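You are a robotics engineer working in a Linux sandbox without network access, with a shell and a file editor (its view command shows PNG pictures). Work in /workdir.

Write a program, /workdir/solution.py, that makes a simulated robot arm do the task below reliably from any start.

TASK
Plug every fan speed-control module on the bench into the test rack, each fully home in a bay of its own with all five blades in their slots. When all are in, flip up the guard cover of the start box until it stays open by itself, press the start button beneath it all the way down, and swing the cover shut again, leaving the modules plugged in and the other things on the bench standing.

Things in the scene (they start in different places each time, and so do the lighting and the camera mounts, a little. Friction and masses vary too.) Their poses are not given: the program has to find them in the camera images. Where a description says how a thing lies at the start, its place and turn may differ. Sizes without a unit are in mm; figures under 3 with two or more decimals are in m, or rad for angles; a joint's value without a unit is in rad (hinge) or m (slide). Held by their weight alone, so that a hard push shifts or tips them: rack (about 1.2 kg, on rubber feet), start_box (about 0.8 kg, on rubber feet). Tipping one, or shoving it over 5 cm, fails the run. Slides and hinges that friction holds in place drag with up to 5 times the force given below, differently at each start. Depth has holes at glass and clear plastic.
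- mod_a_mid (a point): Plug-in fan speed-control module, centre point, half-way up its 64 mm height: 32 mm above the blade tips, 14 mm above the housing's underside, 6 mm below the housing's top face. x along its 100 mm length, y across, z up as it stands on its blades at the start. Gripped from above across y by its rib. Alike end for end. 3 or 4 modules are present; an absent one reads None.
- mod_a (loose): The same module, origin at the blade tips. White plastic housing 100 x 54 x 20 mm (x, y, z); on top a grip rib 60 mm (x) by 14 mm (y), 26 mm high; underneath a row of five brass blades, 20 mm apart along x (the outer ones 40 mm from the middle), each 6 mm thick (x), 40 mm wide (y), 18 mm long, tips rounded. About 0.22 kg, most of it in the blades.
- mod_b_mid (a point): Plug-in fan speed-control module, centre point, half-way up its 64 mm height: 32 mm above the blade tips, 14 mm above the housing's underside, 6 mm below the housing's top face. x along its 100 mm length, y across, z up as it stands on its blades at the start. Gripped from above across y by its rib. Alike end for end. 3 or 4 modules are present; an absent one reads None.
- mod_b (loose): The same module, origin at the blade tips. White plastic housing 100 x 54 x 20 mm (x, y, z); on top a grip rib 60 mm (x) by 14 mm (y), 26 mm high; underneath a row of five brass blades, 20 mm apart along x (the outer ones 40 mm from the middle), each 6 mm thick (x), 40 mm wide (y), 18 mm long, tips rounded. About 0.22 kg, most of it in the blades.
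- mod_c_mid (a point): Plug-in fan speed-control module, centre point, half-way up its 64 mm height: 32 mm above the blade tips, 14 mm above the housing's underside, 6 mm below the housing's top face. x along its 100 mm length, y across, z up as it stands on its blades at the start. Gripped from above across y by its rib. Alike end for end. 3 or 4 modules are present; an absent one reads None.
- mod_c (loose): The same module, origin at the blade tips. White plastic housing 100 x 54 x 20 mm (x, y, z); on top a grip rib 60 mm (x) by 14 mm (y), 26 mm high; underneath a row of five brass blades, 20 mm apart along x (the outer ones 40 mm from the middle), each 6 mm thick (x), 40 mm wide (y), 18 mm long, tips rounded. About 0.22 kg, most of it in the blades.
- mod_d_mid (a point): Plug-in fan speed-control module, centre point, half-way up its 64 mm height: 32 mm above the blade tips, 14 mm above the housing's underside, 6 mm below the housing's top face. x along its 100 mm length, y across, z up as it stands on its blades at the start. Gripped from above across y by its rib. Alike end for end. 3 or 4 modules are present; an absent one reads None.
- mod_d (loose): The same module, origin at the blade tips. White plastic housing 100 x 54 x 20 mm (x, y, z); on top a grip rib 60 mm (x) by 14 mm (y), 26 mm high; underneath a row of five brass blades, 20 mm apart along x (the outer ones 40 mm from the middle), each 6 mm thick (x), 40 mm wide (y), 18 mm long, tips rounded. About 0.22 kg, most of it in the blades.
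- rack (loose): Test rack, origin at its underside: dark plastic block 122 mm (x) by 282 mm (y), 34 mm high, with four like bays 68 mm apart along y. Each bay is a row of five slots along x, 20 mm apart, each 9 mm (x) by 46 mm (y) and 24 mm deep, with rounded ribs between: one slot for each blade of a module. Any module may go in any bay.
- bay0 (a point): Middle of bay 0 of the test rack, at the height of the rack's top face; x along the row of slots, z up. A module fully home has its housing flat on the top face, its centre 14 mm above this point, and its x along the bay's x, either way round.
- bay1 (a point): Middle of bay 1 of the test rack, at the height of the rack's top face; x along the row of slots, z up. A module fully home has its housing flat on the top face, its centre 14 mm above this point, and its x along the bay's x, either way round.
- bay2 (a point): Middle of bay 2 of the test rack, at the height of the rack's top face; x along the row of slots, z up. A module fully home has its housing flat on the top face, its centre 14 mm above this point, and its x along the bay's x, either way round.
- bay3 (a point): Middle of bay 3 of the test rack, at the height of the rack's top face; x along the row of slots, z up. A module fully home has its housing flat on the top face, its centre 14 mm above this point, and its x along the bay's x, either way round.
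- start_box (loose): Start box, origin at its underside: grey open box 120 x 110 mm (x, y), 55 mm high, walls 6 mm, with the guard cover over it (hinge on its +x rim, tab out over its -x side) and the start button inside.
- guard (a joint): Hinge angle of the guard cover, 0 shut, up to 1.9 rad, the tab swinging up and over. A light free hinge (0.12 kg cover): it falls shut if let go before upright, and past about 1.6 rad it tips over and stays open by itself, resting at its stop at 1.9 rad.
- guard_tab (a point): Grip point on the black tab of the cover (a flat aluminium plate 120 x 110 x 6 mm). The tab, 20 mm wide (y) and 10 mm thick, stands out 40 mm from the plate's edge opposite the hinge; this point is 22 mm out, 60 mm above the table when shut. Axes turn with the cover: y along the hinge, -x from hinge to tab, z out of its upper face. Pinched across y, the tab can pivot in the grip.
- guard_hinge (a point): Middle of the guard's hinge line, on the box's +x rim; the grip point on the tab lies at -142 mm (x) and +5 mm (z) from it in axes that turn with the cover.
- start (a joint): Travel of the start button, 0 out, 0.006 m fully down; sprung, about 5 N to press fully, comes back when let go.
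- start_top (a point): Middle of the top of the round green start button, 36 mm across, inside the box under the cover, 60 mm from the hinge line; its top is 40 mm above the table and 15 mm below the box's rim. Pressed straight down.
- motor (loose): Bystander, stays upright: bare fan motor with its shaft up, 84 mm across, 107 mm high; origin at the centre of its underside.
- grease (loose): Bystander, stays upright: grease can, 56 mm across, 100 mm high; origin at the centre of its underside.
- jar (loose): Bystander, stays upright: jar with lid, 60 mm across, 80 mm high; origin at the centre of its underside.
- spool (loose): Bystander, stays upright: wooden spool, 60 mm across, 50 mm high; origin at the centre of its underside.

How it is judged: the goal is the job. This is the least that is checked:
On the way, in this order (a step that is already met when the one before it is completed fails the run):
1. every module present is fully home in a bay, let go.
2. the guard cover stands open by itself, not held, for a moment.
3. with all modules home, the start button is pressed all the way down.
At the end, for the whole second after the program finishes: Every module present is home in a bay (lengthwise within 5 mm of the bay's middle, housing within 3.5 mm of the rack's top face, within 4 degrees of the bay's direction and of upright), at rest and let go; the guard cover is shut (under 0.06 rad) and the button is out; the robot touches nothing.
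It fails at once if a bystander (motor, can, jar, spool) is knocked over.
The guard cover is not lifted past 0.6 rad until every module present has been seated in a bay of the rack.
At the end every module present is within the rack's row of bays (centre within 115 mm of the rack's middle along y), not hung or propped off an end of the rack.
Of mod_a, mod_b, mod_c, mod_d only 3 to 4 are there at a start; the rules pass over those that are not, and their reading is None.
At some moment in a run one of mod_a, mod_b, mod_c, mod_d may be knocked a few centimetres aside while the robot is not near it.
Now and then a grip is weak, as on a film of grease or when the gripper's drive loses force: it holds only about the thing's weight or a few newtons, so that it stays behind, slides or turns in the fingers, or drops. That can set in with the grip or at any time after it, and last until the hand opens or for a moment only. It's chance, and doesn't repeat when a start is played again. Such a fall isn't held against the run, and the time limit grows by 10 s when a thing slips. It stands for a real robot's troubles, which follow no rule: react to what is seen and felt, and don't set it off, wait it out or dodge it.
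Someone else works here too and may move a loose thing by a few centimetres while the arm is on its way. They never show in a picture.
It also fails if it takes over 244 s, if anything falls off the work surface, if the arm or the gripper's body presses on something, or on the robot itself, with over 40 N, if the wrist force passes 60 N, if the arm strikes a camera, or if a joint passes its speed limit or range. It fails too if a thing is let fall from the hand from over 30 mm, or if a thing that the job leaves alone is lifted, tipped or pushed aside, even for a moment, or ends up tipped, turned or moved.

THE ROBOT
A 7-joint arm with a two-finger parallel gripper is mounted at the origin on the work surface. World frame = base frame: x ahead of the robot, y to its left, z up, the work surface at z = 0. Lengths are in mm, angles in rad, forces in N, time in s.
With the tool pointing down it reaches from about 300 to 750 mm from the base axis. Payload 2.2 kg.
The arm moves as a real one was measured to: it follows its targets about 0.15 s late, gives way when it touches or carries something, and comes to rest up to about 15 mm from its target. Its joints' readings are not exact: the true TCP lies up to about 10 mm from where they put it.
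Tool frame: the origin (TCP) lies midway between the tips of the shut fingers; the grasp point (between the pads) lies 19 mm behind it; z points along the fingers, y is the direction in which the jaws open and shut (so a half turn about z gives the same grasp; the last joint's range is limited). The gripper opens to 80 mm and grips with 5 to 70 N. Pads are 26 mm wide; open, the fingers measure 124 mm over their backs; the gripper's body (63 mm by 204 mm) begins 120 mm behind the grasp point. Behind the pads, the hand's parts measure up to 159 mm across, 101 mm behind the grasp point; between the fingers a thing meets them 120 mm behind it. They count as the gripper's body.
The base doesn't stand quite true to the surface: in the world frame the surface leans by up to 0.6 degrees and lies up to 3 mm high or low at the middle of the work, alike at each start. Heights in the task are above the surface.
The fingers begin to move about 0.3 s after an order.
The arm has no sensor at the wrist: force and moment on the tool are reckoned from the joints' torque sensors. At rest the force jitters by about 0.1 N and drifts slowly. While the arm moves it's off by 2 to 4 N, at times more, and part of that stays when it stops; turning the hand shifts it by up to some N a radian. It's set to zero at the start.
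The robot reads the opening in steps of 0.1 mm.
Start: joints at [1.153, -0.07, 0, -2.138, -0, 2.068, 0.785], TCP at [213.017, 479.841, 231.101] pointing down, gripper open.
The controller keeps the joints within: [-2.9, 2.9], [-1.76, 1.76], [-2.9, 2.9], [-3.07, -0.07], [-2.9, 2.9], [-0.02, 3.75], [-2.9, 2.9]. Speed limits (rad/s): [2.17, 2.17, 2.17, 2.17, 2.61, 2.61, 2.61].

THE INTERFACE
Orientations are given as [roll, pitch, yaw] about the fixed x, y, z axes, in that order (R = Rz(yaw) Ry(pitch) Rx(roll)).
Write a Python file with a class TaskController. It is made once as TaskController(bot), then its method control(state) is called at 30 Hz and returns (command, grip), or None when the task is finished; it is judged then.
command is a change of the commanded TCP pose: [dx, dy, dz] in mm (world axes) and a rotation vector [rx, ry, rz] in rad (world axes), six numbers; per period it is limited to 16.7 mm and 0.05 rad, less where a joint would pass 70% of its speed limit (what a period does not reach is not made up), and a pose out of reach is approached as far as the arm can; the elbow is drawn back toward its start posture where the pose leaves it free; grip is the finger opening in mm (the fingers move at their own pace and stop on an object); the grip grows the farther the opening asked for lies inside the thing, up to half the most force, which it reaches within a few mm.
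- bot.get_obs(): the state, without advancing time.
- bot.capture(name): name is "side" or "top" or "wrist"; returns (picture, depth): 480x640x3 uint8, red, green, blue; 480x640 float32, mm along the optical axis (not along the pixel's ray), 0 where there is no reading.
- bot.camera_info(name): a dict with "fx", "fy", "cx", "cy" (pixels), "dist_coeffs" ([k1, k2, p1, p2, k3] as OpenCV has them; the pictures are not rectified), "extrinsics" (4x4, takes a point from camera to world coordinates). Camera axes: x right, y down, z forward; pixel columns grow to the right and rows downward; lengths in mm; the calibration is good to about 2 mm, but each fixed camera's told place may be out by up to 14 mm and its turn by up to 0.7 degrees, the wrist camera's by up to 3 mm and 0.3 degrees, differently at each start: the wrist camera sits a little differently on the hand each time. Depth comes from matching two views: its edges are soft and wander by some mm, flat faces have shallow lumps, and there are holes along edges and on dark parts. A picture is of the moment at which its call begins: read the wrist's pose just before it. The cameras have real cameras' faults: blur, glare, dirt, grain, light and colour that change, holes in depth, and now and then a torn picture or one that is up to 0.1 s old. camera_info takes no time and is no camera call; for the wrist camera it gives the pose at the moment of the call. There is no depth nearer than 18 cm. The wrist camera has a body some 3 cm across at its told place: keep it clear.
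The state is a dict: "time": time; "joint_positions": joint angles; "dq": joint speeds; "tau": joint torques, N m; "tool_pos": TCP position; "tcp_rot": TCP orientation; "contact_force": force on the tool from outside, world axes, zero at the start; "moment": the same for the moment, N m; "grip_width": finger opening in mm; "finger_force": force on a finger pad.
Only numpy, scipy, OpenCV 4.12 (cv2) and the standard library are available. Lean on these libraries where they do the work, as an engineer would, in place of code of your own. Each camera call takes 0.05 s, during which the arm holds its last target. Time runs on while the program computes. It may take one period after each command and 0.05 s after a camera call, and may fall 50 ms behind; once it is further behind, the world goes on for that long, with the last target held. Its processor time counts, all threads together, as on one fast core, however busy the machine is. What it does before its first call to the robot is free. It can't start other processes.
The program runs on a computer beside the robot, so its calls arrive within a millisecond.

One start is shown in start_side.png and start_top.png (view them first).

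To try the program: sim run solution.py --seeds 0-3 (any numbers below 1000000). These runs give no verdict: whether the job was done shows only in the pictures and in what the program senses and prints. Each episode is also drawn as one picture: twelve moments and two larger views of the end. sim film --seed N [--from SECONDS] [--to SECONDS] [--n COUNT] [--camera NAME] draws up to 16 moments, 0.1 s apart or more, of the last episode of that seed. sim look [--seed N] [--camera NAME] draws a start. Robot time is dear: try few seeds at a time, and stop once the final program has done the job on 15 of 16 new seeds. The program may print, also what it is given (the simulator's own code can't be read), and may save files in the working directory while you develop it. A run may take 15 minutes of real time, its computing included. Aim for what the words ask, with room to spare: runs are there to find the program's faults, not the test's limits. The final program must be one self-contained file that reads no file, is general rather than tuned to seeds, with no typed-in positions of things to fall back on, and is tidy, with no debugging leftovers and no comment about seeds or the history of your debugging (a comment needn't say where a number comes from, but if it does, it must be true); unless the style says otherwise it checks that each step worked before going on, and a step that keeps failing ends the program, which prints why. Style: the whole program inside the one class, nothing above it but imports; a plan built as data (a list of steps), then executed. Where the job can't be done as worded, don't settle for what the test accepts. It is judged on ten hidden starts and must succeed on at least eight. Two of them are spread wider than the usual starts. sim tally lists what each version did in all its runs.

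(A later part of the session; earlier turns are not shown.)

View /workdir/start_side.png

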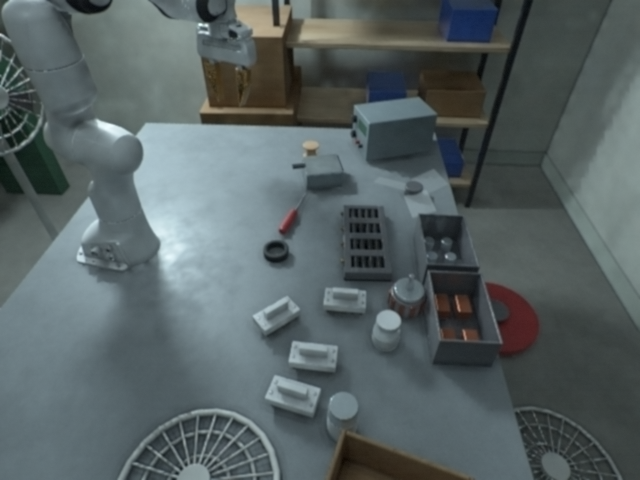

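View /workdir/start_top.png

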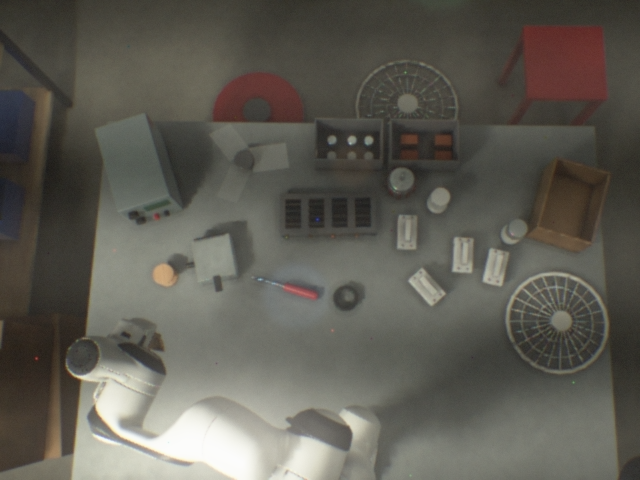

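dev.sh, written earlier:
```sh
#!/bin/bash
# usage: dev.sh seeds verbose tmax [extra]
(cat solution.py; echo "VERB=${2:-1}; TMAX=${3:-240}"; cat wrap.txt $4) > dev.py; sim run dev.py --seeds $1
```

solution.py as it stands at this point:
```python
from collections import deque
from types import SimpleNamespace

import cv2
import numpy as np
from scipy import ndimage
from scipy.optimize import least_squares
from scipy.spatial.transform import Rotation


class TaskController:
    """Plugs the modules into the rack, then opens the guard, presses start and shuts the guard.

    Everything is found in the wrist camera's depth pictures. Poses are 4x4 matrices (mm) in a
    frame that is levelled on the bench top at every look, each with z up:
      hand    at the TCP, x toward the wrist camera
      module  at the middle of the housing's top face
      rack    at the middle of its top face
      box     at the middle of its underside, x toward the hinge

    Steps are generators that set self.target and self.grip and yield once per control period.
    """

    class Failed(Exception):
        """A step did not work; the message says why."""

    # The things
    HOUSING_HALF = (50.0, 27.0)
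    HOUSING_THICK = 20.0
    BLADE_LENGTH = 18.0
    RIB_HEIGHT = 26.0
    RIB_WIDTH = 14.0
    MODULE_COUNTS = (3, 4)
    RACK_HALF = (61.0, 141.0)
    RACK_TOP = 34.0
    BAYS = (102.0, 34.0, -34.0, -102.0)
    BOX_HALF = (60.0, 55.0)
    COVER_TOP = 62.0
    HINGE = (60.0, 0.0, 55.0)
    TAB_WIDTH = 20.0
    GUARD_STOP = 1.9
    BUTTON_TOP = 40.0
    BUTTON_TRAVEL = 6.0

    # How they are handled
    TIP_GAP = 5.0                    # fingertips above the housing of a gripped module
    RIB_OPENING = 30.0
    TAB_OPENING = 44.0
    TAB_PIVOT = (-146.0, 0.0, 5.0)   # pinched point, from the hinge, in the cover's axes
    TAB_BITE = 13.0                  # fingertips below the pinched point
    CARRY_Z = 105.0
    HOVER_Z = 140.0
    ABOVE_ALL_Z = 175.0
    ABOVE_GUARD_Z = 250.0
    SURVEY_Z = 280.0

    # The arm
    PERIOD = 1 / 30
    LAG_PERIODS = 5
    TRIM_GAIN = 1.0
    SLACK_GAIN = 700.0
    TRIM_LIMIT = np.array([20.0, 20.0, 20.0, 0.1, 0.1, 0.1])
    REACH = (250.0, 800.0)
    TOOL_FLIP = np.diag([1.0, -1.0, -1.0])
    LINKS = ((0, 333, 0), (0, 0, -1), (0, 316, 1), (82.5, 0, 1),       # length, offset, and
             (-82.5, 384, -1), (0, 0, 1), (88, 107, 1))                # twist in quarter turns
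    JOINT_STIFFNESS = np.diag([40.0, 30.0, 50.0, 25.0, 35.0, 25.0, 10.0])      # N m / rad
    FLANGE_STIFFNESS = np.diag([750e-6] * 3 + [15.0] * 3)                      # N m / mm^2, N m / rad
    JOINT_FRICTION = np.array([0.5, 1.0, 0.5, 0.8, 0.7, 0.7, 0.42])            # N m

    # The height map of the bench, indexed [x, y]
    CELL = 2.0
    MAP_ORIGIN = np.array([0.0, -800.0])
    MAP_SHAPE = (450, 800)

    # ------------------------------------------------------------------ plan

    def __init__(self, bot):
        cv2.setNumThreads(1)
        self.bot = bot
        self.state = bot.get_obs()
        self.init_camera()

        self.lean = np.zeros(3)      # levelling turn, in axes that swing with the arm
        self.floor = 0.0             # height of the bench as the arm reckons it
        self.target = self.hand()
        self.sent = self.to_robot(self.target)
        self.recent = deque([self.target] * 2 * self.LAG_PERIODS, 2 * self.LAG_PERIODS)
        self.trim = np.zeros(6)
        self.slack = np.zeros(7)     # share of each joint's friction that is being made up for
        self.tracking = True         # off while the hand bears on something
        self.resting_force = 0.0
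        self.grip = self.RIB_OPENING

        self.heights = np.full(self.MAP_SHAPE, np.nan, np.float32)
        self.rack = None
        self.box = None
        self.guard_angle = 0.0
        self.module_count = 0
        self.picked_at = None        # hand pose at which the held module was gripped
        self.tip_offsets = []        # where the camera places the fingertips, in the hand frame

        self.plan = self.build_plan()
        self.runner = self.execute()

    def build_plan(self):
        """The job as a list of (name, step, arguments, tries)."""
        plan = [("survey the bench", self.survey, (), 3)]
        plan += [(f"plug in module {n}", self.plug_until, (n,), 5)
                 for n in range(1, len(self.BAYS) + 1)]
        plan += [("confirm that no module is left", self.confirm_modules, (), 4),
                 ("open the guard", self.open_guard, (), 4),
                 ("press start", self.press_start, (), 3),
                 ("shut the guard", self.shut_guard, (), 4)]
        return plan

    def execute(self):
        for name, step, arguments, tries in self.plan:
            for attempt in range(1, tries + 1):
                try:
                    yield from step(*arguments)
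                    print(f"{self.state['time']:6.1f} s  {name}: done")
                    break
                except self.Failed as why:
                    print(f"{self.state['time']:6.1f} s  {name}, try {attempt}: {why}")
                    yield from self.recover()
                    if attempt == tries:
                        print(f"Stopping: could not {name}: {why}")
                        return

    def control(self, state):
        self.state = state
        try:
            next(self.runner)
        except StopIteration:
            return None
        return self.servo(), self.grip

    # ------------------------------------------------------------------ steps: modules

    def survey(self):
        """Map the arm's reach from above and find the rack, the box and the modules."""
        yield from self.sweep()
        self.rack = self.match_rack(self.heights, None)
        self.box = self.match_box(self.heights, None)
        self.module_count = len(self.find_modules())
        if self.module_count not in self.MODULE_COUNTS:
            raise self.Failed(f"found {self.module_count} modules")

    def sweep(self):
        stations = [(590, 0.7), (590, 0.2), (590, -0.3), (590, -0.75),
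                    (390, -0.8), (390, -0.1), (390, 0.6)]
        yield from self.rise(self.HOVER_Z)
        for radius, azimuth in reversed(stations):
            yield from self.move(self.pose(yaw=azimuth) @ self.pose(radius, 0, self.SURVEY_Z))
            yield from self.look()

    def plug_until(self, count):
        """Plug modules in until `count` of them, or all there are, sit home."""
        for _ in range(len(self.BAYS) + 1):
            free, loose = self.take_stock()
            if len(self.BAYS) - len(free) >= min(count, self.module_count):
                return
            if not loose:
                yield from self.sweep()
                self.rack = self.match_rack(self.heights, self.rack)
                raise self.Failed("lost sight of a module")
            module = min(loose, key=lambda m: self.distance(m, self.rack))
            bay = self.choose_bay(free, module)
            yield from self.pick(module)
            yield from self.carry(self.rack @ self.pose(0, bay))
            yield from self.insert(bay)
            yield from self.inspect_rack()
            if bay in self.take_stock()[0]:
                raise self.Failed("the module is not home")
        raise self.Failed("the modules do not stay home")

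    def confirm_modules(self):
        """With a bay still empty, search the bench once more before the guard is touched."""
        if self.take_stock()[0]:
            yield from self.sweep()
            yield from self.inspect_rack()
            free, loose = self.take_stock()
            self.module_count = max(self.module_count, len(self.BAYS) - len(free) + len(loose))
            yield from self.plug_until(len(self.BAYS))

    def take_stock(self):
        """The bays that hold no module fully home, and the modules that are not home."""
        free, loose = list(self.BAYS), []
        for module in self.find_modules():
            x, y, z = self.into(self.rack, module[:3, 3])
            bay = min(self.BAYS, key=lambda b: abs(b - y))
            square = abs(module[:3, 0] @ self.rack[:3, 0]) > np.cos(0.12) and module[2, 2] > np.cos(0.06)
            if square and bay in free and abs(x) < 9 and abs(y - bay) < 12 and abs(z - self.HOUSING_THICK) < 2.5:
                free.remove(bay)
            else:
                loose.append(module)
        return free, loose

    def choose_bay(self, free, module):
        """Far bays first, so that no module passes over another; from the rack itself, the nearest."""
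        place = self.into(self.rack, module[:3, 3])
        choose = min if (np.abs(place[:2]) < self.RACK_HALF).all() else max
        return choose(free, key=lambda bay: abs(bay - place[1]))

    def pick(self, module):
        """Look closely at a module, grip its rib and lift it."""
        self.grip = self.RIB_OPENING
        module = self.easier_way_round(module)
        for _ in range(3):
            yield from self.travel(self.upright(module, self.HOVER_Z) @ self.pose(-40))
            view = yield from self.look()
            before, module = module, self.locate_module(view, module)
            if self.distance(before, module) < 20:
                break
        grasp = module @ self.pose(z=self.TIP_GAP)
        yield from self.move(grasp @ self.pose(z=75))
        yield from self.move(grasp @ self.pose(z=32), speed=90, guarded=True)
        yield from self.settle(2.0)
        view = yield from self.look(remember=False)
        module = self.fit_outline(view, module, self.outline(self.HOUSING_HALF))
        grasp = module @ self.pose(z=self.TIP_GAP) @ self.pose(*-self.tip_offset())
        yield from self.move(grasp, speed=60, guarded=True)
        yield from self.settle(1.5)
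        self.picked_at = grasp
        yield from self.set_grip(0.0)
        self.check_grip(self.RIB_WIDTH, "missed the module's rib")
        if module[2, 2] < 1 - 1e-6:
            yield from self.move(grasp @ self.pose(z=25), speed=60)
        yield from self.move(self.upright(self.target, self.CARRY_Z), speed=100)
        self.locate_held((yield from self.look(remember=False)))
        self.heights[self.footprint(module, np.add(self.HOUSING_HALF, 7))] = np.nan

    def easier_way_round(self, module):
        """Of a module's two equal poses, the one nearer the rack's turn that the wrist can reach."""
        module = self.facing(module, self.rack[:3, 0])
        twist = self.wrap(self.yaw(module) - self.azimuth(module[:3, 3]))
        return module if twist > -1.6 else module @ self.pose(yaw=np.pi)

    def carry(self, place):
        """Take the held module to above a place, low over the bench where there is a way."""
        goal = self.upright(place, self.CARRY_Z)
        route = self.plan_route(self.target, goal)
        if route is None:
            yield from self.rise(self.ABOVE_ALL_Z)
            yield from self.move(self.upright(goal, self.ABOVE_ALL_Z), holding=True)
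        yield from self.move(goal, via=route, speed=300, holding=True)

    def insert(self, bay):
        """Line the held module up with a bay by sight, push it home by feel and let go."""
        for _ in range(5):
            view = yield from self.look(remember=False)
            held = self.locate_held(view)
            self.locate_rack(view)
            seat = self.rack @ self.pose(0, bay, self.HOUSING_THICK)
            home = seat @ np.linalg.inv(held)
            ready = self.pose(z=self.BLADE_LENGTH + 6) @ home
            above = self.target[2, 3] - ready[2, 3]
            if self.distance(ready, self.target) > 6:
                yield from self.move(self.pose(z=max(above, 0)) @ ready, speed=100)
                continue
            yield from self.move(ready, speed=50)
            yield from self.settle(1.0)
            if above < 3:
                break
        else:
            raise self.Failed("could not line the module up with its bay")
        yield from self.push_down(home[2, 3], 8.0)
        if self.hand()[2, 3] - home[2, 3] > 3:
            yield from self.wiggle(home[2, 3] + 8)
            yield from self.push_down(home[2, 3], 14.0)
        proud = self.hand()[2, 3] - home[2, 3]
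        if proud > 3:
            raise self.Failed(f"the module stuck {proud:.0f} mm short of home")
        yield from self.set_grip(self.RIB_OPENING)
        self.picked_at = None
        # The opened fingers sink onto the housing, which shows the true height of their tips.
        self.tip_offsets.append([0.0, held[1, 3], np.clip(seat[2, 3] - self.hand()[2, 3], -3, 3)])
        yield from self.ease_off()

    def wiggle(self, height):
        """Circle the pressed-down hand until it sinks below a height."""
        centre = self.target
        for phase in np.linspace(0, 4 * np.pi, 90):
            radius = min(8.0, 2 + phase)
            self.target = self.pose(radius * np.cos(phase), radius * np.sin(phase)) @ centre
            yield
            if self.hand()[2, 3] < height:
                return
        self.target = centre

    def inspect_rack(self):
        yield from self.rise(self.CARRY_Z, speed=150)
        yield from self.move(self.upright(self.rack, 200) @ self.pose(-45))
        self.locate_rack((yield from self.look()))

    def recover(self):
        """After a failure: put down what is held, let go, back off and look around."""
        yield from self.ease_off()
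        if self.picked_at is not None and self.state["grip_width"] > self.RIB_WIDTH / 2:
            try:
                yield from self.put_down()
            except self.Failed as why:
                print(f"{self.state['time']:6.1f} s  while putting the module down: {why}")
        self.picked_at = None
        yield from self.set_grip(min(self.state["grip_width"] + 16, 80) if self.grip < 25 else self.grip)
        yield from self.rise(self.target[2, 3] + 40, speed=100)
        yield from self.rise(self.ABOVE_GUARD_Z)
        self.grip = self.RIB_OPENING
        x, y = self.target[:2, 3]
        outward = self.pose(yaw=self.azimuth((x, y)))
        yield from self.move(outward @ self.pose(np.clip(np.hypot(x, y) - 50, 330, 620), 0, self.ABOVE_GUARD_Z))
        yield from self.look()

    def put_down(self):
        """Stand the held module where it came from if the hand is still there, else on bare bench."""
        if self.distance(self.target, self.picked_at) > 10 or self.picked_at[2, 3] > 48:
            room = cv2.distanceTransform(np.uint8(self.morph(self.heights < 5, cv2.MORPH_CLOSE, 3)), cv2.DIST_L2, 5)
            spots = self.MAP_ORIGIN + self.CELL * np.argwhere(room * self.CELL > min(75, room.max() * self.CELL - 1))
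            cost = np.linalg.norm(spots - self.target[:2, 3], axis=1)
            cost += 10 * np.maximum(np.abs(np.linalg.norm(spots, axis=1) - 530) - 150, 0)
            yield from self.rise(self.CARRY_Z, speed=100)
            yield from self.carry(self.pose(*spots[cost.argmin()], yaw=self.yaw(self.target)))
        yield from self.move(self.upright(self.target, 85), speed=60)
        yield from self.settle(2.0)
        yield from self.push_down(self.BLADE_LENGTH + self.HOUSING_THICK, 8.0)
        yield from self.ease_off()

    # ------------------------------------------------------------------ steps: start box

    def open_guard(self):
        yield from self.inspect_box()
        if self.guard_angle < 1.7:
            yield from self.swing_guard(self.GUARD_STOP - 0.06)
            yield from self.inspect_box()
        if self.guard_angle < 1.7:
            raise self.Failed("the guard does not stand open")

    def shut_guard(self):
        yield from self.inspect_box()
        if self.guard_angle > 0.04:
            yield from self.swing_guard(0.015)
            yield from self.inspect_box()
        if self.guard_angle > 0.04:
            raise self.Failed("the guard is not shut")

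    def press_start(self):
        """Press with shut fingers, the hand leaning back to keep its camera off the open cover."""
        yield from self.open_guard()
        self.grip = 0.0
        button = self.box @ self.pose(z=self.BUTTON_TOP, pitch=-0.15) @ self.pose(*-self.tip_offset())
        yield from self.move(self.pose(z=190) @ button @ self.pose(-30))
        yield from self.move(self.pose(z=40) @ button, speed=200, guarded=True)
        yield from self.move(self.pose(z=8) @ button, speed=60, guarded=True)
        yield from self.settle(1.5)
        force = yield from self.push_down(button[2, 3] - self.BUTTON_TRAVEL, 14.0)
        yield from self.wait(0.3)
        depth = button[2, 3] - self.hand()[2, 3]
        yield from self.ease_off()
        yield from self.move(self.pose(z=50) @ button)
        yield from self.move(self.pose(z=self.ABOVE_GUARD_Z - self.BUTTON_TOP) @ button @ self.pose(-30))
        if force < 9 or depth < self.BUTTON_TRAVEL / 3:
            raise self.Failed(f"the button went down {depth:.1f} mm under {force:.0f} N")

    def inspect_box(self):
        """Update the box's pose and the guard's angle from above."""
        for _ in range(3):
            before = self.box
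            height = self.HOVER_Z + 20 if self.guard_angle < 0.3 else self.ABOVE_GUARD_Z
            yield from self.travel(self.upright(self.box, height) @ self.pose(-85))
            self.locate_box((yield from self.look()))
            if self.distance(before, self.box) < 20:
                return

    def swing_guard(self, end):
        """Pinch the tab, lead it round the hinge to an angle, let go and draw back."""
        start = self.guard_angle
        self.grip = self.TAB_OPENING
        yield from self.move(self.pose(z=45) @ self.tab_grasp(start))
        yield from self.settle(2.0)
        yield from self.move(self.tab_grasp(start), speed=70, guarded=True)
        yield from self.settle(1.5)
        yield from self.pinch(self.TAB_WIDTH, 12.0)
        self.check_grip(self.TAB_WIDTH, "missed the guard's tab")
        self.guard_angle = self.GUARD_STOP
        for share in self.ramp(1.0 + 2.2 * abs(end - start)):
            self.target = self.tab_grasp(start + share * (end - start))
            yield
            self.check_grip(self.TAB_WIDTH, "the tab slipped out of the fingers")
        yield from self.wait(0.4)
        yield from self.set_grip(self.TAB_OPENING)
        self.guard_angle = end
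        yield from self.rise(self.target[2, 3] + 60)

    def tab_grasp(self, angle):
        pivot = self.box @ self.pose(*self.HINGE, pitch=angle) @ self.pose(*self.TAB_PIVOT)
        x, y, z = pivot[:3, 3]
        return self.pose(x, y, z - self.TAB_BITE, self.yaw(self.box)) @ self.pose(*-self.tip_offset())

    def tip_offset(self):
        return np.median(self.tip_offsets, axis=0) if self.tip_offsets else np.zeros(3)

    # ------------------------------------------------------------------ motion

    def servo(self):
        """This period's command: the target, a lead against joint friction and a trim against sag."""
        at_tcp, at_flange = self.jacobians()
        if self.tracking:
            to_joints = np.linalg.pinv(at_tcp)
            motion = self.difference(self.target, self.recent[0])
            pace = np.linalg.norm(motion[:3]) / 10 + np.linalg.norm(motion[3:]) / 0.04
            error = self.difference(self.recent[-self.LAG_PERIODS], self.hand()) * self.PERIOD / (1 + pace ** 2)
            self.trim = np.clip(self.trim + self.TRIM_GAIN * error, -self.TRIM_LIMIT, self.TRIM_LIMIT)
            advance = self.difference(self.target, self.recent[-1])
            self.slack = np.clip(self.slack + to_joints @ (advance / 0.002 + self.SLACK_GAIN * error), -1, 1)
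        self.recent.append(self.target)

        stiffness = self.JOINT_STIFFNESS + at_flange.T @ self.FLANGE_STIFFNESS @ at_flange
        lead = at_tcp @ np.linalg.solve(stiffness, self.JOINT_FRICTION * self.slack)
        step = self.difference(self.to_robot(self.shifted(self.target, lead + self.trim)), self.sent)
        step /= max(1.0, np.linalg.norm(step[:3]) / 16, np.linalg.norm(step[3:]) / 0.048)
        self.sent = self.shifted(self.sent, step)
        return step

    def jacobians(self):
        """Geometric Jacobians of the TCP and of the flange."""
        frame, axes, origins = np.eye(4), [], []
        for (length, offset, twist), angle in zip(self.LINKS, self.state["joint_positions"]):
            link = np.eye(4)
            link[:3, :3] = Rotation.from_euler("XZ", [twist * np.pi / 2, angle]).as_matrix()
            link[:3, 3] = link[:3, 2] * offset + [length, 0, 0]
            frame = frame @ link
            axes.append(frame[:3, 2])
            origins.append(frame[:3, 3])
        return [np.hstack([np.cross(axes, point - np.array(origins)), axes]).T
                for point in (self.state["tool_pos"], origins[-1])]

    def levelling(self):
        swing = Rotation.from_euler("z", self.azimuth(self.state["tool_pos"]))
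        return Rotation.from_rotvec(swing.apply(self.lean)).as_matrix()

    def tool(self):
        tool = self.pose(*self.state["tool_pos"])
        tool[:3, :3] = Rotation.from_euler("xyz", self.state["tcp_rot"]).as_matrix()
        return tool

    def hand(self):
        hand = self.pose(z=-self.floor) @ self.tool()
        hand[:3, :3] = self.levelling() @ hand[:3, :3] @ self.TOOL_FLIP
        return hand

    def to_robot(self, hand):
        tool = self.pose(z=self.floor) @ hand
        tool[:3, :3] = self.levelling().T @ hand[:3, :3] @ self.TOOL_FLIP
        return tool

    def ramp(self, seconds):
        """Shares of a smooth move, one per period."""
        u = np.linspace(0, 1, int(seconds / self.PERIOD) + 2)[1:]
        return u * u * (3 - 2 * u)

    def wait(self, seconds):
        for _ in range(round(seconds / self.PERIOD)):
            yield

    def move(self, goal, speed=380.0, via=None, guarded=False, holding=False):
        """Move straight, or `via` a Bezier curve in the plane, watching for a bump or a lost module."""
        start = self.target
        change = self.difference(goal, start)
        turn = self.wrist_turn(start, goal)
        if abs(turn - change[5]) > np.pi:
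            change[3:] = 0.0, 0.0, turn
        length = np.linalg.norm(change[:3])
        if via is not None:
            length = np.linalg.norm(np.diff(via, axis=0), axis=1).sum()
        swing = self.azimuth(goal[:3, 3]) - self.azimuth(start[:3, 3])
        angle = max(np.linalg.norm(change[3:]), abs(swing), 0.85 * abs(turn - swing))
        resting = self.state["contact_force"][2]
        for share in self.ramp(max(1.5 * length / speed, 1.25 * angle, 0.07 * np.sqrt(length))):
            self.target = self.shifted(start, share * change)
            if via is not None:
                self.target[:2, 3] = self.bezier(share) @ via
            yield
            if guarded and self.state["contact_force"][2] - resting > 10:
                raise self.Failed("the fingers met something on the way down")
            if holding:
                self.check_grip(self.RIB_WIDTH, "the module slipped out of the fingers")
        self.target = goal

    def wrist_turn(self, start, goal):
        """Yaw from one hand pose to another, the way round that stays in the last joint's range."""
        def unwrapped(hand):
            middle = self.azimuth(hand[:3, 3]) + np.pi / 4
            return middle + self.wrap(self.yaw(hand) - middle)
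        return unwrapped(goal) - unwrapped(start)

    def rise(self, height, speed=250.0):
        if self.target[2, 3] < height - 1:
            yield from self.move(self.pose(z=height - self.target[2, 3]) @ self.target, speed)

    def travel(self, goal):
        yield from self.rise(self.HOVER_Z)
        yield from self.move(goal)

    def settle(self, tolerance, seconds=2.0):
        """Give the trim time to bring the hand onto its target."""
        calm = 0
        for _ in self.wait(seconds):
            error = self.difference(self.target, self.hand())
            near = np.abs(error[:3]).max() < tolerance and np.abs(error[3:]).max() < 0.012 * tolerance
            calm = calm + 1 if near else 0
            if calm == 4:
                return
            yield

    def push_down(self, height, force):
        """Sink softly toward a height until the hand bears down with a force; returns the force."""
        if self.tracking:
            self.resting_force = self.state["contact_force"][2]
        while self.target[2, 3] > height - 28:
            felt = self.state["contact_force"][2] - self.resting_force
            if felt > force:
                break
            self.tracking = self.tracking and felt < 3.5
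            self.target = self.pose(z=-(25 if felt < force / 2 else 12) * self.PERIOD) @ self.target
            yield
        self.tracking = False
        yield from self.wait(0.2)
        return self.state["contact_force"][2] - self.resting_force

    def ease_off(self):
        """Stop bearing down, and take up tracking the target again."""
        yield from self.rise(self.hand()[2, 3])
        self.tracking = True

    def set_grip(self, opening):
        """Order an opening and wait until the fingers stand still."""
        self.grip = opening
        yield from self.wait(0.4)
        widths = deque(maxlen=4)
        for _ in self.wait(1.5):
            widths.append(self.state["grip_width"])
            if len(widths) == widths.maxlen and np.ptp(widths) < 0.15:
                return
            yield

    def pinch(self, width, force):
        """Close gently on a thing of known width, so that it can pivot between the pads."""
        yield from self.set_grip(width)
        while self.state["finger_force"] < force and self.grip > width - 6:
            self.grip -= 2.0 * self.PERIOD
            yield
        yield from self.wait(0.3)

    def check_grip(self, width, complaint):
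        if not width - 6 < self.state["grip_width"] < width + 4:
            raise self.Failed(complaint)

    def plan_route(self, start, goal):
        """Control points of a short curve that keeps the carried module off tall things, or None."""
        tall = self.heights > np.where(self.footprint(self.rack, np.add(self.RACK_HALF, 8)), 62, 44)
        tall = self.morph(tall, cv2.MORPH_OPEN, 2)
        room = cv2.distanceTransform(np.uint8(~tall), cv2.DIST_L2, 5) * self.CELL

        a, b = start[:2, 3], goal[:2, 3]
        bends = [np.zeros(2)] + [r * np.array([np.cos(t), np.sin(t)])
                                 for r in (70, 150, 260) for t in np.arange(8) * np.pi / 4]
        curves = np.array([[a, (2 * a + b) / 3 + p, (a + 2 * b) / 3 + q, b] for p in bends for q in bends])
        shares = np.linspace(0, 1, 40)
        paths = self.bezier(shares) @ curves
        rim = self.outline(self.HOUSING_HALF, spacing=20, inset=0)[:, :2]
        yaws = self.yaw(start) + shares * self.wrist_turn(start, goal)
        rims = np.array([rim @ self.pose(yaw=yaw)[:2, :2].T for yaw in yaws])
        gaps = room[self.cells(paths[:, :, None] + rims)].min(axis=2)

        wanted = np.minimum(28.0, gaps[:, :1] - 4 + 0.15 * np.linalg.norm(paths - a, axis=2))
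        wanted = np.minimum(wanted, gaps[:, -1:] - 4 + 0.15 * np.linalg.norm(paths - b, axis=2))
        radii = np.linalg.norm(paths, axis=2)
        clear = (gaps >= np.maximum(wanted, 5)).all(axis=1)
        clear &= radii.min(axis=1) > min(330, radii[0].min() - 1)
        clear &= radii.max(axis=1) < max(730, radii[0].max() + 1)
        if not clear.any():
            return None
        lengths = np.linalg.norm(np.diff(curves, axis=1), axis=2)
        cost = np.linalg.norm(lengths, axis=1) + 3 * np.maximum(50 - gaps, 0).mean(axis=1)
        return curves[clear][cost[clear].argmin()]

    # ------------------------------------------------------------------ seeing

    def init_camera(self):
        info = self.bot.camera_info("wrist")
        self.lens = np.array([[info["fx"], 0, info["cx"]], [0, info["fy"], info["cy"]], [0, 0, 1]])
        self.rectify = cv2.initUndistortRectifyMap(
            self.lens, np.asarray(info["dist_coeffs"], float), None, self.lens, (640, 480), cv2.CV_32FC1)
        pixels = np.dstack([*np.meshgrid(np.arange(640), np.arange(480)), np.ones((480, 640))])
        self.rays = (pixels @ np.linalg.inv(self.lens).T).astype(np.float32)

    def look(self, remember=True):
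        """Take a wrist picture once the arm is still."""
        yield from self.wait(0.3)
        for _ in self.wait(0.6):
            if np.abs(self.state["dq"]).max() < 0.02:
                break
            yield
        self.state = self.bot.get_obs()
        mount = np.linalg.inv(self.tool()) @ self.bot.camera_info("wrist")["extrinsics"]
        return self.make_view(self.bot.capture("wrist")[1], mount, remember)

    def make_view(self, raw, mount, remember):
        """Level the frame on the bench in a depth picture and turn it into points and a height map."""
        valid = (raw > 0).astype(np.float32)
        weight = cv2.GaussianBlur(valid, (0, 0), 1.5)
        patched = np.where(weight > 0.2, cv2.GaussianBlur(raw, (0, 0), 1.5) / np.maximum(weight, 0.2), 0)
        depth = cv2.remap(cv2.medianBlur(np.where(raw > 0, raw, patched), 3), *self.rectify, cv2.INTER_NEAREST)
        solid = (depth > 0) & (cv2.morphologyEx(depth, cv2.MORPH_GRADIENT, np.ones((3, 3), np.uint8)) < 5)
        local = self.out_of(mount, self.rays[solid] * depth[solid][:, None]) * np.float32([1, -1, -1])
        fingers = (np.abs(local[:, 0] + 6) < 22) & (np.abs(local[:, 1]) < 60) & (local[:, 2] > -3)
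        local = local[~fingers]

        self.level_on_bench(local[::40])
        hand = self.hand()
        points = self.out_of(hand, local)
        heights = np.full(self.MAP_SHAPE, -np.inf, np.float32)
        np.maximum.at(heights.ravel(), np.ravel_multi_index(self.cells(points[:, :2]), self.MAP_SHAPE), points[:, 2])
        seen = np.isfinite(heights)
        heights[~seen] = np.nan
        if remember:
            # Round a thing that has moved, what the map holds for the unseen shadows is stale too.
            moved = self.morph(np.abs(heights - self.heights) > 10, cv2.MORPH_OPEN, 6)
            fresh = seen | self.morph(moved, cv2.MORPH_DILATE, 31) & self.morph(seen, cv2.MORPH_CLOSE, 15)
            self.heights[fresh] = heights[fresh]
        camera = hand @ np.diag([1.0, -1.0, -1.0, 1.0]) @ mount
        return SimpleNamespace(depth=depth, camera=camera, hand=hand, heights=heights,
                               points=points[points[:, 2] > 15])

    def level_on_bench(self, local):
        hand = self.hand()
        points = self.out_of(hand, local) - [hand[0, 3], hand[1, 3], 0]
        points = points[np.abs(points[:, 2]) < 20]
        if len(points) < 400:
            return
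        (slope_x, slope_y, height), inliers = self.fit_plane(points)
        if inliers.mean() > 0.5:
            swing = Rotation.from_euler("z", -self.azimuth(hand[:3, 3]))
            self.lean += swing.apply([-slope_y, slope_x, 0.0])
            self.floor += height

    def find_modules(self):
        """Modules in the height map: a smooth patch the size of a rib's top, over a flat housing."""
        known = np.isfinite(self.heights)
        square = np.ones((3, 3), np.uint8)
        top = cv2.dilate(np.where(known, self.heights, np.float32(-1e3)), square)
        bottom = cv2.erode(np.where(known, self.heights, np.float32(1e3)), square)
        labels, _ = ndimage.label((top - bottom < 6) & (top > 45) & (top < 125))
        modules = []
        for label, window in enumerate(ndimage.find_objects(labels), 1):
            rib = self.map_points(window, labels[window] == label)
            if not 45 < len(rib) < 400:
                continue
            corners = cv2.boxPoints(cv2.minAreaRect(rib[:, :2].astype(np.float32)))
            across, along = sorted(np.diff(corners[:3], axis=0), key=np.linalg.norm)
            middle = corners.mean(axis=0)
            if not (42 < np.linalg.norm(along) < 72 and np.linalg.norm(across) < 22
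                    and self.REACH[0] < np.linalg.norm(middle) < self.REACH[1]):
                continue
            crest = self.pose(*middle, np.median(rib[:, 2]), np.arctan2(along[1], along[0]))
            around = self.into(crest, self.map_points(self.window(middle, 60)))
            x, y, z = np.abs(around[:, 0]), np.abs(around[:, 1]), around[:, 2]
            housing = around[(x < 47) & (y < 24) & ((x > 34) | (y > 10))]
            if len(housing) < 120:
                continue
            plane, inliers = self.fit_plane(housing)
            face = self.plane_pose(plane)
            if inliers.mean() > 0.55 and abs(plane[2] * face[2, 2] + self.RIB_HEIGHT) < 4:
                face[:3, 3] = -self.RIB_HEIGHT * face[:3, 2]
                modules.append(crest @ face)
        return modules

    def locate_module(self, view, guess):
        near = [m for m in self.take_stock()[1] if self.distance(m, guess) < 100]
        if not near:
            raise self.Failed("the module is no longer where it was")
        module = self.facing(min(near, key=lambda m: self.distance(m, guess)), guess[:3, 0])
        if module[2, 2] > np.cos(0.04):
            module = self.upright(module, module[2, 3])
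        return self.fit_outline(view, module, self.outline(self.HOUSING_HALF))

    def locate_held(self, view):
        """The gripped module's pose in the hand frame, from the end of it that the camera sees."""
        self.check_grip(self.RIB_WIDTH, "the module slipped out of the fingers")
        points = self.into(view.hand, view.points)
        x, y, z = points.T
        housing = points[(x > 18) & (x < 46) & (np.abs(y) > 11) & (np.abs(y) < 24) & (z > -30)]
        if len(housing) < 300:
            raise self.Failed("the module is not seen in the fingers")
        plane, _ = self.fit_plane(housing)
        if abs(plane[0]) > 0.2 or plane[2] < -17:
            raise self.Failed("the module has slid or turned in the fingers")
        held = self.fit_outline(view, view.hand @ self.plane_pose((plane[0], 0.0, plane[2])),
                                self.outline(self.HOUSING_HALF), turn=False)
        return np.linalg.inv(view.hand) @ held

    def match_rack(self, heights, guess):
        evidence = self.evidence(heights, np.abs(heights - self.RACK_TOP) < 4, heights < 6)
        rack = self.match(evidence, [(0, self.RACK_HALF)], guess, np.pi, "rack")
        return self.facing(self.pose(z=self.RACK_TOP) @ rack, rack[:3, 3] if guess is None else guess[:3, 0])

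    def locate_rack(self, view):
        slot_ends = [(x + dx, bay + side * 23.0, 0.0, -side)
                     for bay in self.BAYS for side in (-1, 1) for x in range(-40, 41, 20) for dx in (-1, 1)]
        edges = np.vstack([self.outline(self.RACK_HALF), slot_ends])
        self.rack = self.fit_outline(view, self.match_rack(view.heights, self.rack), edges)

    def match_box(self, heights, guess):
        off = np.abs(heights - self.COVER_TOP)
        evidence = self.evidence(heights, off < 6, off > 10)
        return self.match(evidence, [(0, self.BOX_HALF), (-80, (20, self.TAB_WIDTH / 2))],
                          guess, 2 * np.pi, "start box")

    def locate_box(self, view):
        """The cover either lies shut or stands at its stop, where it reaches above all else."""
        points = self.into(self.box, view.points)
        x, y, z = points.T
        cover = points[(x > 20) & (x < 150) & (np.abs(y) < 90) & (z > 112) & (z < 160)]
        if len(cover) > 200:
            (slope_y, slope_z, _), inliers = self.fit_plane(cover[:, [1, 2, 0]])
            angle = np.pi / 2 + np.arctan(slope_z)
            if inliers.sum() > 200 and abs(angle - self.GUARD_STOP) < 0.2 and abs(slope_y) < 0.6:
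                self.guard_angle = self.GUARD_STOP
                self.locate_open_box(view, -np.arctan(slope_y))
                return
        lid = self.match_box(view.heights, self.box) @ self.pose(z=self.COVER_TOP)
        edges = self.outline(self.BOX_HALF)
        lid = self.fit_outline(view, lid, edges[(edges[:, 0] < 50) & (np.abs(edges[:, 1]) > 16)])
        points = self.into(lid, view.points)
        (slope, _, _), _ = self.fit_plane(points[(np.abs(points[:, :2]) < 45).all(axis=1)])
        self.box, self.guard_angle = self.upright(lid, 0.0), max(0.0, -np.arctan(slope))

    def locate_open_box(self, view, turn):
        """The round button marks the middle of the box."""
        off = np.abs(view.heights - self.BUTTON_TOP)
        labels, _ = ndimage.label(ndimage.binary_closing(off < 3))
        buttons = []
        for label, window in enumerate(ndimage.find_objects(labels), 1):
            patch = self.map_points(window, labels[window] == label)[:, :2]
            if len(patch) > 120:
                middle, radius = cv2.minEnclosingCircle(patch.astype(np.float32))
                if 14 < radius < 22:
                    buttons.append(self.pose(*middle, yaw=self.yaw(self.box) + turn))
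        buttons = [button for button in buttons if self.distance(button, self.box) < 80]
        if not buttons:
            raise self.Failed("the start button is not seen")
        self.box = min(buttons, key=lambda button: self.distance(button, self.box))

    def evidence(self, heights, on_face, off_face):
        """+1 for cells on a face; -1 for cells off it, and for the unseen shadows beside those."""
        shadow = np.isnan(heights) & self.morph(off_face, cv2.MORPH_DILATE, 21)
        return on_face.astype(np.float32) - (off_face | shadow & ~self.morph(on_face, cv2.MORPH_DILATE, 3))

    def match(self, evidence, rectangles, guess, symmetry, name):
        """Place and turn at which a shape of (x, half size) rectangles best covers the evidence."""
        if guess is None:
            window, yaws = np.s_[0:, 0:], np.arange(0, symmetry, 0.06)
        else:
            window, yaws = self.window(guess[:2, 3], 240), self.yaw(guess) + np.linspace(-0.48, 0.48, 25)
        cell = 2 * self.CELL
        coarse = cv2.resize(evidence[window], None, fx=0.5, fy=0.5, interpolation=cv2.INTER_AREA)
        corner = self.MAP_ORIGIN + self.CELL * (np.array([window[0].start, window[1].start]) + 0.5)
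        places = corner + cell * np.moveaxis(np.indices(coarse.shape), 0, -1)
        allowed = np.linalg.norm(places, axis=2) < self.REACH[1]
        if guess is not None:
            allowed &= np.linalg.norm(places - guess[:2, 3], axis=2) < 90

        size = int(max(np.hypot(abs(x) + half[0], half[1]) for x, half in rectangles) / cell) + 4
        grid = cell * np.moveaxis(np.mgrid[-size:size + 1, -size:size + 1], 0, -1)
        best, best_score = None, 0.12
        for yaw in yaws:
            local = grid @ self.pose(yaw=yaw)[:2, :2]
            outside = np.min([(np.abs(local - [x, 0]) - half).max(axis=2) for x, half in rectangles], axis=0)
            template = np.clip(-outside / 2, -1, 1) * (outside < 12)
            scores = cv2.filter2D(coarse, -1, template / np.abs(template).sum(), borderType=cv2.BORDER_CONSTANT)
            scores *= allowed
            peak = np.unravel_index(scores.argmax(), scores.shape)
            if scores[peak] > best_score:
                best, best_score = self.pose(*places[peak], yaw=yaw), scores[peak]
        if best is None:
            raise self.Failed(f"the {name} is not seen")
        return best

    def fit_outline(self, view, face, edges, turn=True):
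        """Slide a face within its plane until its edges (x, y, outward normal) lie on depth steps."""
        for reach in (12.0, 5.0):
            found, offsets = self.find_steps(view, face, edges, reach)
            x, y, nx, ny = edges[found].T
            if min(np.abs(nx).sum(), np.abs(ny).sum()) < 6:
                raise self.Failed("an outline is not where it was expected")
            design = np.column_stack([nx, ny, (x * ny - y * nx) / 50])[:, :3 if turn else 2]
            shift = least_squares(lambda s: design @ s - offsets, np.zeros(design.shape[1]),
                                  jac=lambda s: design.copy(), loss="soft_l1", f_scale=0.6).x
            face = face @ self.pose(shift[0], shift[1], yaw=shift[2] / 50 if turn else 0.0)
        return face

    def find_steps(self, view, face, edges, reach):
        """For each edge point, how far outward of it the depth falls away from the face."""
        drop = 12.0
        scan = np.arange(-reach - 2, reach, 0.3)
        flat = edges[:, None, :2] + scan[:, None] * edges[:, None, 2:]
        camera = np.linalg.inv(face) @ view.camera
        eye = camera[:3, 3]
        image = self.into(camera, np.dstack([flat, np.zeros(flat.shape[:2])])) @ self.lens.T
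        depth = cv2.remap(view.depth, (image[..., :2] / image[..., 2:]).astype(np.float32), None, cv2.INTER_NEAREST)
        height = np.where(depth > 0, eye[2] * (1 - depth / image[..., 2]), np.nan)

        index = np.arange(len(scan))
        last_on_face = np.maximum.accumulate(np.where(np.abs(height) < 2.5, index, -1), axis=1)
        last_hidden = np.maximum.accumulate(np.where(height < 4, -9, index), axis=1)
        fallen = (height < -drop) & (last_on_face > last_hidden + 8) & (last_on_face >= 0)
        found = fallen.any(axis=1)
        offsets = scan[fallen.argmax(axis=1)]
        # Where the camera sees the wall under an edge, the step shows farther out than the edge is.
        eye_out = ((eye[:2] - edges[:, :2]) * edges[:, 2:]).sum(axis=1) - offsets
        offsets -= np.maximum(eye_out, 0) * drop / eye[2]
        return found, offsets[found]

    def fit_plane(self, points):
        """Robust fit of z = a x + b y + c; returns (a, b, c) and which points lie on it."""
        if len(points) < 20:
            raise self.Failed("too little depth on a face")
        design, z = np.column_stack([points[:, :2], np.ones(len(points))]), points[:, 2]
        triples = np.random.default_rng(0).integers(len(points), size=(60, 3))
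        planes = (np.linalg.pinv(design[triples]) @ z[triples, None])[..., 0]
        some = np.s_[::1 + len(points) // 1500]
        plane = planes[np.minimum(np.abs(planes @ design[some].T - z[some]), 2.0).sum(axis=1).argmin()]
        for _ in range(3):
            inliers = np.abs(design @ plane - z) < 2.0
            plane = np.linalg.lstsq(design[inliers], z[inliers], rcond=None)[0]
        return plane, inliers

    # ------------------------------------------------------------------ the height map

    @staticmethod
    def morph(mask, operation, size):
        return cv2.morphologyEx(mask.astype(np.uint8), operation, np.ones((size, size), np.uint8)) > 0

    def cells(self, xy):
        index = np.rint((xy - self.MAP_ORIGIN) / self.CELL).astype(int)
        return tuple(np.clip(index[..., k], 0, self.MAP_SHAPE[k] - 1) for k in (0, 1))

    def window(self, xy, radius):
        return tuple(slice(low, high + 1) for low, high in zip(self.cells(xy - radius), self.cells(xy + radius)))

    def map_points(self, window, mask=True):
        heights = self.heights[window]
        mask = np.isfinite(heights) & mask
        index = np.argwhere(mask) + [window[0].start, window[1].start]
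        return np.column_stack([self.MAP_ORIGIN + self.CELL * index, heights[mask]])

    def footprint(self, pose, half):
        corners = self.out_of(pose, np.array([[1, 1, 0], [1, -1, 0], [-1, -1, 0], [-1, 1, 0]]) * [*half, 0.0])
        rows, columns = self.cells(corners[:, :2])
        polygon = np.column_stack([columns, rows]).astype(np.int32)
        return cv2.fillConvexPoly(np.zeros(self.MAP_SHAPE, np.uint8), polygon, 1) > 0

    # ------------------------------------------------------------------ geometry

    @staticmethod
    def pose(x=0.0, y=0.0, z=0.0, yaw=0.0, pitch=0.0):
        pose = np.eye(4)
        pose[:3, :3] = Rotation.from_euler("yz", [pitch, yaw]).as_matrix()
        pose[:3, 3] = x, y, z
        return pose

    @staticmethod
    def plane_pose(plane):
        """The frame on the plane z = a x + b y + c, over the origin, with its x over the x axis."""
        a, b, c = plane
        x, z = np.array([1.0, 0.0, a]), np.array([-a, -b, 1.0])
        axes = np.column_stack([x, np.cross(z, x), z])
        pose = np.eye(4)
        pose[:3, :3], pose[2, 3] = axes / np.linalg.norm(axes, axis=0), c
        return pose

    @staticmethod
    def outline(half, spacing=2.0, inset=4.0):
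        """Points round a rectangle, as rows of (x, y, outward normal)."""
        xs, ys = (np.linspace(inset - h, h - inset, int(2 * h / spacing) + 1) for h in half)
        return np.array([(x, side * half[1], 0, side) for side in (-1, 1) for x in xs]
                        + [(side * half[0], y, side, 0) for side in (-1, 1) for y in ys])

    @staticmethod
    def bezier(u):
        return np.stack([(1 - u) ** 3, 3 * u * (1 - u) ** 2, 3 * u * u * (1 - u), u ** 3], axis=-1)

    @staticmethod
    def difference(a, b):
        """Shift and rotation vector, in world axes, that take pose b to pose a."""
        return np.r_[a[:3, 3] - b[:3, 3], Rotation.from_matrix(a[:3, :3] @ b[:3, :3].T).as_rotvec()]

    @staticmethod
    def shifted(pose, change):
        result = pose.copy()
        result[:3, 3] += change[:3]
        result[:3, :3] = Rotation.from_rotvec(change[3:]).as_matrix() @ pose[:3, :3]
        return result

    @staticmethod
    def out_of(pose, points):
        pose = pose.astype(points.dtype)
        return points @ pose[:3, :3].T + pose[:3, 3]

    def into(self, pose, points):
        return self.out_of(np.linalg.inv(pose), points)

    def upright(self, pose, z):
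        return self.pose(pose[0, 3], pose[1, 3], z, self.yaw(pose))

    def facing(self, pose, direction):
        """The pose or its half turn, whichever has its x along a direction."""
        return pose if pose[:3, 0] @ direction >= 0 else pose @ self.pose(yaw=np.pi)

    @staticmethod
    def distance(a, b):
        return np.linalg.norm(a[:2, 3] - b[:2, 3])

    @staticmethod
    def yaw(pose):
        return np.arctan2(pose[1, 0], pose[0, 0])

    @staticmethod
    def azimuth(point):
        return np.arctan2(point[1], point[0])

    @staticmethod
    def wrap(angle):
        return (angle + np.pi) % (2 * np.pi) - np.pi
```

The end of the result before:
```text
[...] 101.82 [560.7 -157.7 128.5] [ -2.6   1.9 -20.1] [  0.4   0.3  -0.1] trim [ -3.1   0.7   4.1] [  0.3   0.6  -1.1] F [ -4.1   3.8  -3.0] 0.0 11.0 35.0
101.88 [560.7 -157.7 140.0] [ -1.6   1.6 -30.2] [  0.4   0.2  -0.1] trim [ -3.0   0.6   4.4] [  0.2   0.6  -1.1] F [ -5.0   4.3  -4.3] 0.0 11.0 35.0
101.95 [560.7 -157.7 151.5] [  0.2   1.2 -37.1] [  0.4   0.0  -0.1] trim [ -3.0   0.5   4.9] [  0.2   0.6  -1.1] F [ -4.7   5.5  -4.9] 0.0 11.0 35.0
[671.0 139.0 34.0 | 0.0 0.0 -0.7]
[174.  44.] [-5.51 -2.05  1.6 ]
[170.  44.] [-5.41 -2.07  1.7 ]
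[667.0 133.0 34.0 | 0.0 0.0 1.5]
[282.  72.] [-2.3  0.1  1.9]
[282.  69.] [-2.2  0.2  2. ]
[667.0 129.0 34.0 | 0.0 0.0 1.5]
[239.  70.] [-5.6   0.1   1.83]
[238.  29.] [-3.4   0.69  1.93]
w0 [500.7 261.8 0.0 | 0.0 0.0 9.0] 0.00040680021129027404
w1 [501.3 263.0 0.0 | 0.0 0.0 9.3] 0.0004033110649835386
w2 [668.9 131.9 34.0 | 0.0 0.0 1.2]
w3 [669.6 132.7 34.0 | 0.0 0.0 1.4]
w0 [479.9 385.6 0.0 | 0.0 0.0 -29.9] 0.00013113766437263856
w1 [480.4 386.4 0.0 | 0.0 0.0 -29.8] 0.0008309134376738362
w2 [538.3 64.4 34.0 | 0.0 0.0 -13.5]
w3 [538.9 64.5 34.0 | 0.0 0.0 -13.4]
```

```bash
cd /workdir; sed -i 's/for reach in (12.0, 5.0):/for reach in (12.0, 8.0, 5.0):/' solution.py; mv d/r669_16981.pk d/old669.pk; sed -i 's#d/r669\*#d/old669*#' c.py arm.py; time ./dev.sh 1-2 1 240
```

```text
seed 1: stopped at 68.40 s: the force at the wrist passed 60 N (68.4 s, 0.82 s of it while the program computed)
  peaks (forces smoothed over 0.04 s; joint_speed as a share of its limit): {'wrist_N': 60.09, 'joint_speed': 0.46}; upsets: ['mod_c knocked at 35.9 s']
  printed:
      14.1 s  survey the bench: done
       18.0 v7 mod [678.0 -115.0 37.9 | -0.0 0.1 -0.0] [680.3 -114.3 38.1 | 0.0 0.0 1.2]
       19.5 v7 settle 0.2 [ 1.2 -1.9  1.6] [-0.6 -0.4  0.2]
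       21.4 v8 settle 0.5 [ 0.9 -0.1 -0.4] [-0.  -0.1  0. ]
       23.3 v9 held [0.9 2.5 -5.9 | -0.0 -0.5 0.0] 11.8 35.0
       25.4 v10 held [0.9 2.5 -6.0 | 0.0 -0.6 0.0] 11.8 35.0
       25.4 v10 rack [669.1 135.1 34.0 | 0.0 0.0 1.5]
       26.1 v11 held [0.8 2.5 -6.0 | 0.0 -0.5 0.0] 11.8 35.0
      26.1 s  plug in module 1, try 1: an outline is not where it was expected
       28.7 v11 settle 0.7 [ 0.6 -0.8  1.3] [ 0.1 -0.2  0.1]
       30.8 v11 push 4.9 above 2.7 [ 0.3 -0.5  4. ]
       35.5 v13 mod [524.0 128.0 38.0 | -0.1 -0.0 0.0] [526.7 130.6 38.2 | 0.0 0.0 1.4]
       36.9 v13 settle 0.2 [ 0.1 -0.1  1.4] [ 0.  -0.1  0. ]
       38.3 v14 settle 0.2 [ 0.3  0.7 -0. ] [ 0.   0.  -0.2]
       40.1 v15 held [-0.2 2.4 -5.7 | 0.0 -0.5 0.0] 11.8 35.0
       41.7 v16 held [-0.3 2.4 -5.9 | -0.0 -0.6 -0.0] 11.8 35.0
       41.7 v16 rack [669.3 134.5 34.0 | 0.0 0.0 1.6]
       43.5 v16 settle 1.1 [-0.2 -0.2  0.2] [ 0.  -0.   0.1]
       43.8 v17 held [-0.0 2.4 -5.6 | -0.0 -0.2 0.0] 11.8 35.0
       43.8 v17 rack [669.4 134.9 34.0 | 0.0 0.0 1.5]
       44.0 v17 settle 0.1 [-0.6 -0.  -0.4] [ 0.  -0.4 -0.1]
       45.3 v17 push 4.7 above 0.0 [-0.5 -0.2  4.4]
       48.0 v18 rack [668.3 133.1 34.0 | 0.0 0.0 1.3]
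      48.0 s  plug in module 1, try 2: the module is not home
       53.5 v20 mod [529.3 -125.0 37.8 | -0.3 -0.1 -82.4] [534.8 -126.3 38.2 | 0.0 0.0 -82.5]
       55.5 v20 settle 0.7 [-0.9 -0.8  0.4] [-0.1  0.2  0.2]
       57.0 v21 settle 0.2 [1.  0.1 1.2] [-0.  -0.2 -0.3]
       58.8 v22 held [-0.7 2.5 -7.7 | 0.0 -0.4 -0.0] 11.2 35.0
       62.8 v23 held [-1.6 2.0 -3.7 | 0.0 0.1 -0.0] 11.6 35.2
       62.8 v23 rack [668.5 134.4 34.0 | 0.0 0.0 1.5]
       65.6 v23 settle 2.0 [ -0.6  -0.2 -38.2] [-0.1  0.7  0.1]
       65.9 v24 held [-1.7 2.0 -3.2 | -0.0 1.0 0.0] 11.6 35.2
       65.9 v24 rack [668.2 134.3 34.0 | 0.0 0.0 1.6]
       68.0 v24 settle 2.0 [ -0.7  -0.3 -39.2] [ 0.  -0.1  0.2]
seed 2: stopped at 113.32 s: the force at the wrist passed 60 N (113.32 s, 1.14 s of it while the program computed)
  peaks (forces smoothed over 0.04 s; joint_speed as a share of its limit): {'wrist_N': 60.37, 'joint_speed': 0.55}; upsets: ['mod_a was moved 19 mm at 39.0 s', 'mod_d knocked at 47.8 s']
  printed:
      14.1 s  survey the bench: done
       18.3 v7 mod [398.2 -194.4 38.3 | -0.1 0.7 36.9] [402.0 -195.3 38.4 | 0.0 0.0 38.4]
       20.3 v7 settle 0.7 [-1.1  0.2  0.1] [-0.1  0.2 -0.3]
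       22.7 v8 settle 0.7 [ 0.6 -0.4  1.5] [-0.1 -0.2  0.1]
       24.6 v9 held [0.2 -0.1 -6.3 | 0.0 -0.4 0.0] 11.8 35.0
       27.5 v10 held [0.1 -0.2 -6.4 | 0.0 -0.5 0.0] 11.8 35.0
       27.5 v10 rack [538.7 67.8 34.0 | 0.0 0.0 -13.5]
       29.4 v10 settle 1.1 [0.6 0.3 0.3] [ 0.  -0.1  0. ]
       30.3 v11 held [0.2 -0.2 -6.2 | -0.0 -0.1 -0.0] 11.8 35.0
       30.3 v11 rack [539.0 67.9 34.0 | 0.0 0.0 -13.4]
       30.5 v11 settle 0.1 [-0.4  0.6  0.1] [ 0.1 -0.3  0. ]
       31.8 v11 push 4.2 above 0.5 [ 0.4 -1.2  4.8]
       34.8 v12 rack [538.0 64.8 34.0 | 0.0 0.0 -13.4]
      34.8 s  plug in module 1, try 1: the module is not home
       40.2 v14 mod [657.7 -237.5 38.3 | 0.5 -0.2 52.4] [676.5 -246.9 38.4 | 0.0 0.0 49.9]
       41.5 v15 mod [676.5 -246.9 38.4 | 0.0 0.0 49.9] [676.5 -246.7 38.4 | 0.0 0.0 49.7]
       42.9 v15 settle 0.1 [ 1.2 -1.4  1.7] [-0.2 -0.5 -0.1]
       44.4 v16 settle 0.4 [ 0.7 -0.8  0.3] [-0.1 -0.1  0. ]
       46.2 v17 held [0.6 -0.1 -7.9 | 0.0 -0.4 0.0] 11.8 35.0
       49.7 v18 held [0.3 -0.0 -6.5 | 0.0 0.1 -0.0] 11.8 35.0
      49.7 s  plug in module 1, try 2: an outline is not where it was expected
       54.1 v18 settle 1.4 [-0.6  0.1  1.7] [0.2 0.2 0.1]
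       56.0 v18 push 6.2 above 9.1 [-0.1  0.2  3.7]
       60.8 v20 mod [674.4 51.9 38.4 | -0.2 -0.4 -14.7] [675.4 55.3 38.4 | 0.0 0.0 -13.9]
       62.2 v20 settle 0.2 [0.1 1.1 1. ] [ 0.2 -0.1  0. ]
       63.5 v21 settle 0.2 [ 0.8  0.6 -0. ] [ 0. -0.  0.]
       65.3 v22 held [0.4 -0.2 -8.4 | 0.0 -0.3 -0.0] 11.8 35.0
       67.0 v23 held [0.5 -0.2 -8.4 | -0.0 -0.4 0.0] 11.8 35.0
       67.0 v23 rack [539.6 65.7 34.0 | 0.0 0.0 -13.4]
       69.6 v23 settle 1.9 [-0.9 -0.2  0.1] [-0.1  0.1 -0. ]
       69.9 v24 held [0.6 -0.1 -8.2 | 0.0 0.0 -0.0] 11.8 35.0
       69.9 v24 rack [539.6 65.4 34.0 | 0.0 0.0 -13.1]
       70.1 v24 settle 0.1 [-0.1 -0.5 -0. ] [-0.1 -0.3  0.3]
       71.4 v24 push 5.3 above 0.6 [-0.9 -0.   4.1]
       73.9 v25 rack [537.9 64.7 34.0 | 0.0 0.0 -13.4]
      73.9 s  plug in module 1, try 3: the module is not home
      76.8 s  plug in module 1: done
       79.4 v27 mod [347.2 -302.8 38.3 | -0.5 -0.1 2.5] [351.0 -306.4 38.5 | 0.0 0.0 0.2]
       81.4 v27 settle 0.7 [-0.8  0.5  0. ] [0.1 0.1 0. ]
       84.0 v28 settle 0.9 [-0.1 -0.3  0.6] [-0. -0.  0.]
       85.8 v29 held [-0.3 -0.2 -9.2 | -0.0 0.1 -0.0] 11.8 35.0
       89.6 v30 held [-0.2 -0.2 -9.2 | 0.0 0.1 -0.0] 11.8 35.0
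       89.6 v30 rack [538.9 66.7 34.0 | 0.0 0.0 -13.3]
       91.2 v30 settle 1.0 [0.6 0.  0.1] [ 0.1 -0.   0.2]
       92.1 v31 held [-0.2 -0.1 -9.3 | 0.0 -0.2 0.0] 11.8 35.0
       92.1 v31 rack [539.2 67.0 34.0 | 0.0 0.0 -13.3]
       92.4 v31 settle 0.1 [-0.1  0.   0.1] [0.  0.2 0.1]
       94.0 v31 push 8.9 above 0.4 [ 0.2 -1.1  9.2]
       97.0 v32 rack [537.7 64.7 34.0 | 0.0 0.0 -13.5]
      97.0 s  plug in module 2, try 1: the module is not home
       102.2 v34 mod [458.6 -347.9 38.6 | -0.1 -0.1 -25.2] [459.1 -346.3 38.5 | 0.0 0.0 -25.6]
       104.2 v34 settle 0.7 [-1.2 -0.7  0.4] [-0.2  0.2  0.3]
       106.4 v35 settle 0.5 [ 0.4 -1.4  1. ] [-0.2  0.1  0.2]
       108.6 v36 held [0.2 -0.1 -8.3 | -0.0 -0.3 -0.0] 11.8 35.0
       112.6 v37 held [-0.1 -0.3 -6.7 | 0.0 0.2 0.0] 11.8 35.0
       112.6 v37 rack [538.2 66.3 34.0 | 0.0 0.0 -13.4]
seed 1 drawn, picture: /workdir/pics/film_5_1.png
seed 2 drawn, picture: /workdir/pics/film_5_2.png
2 run

real	3m57.089s
user	0m0.048s
sys	0m0.014s
```

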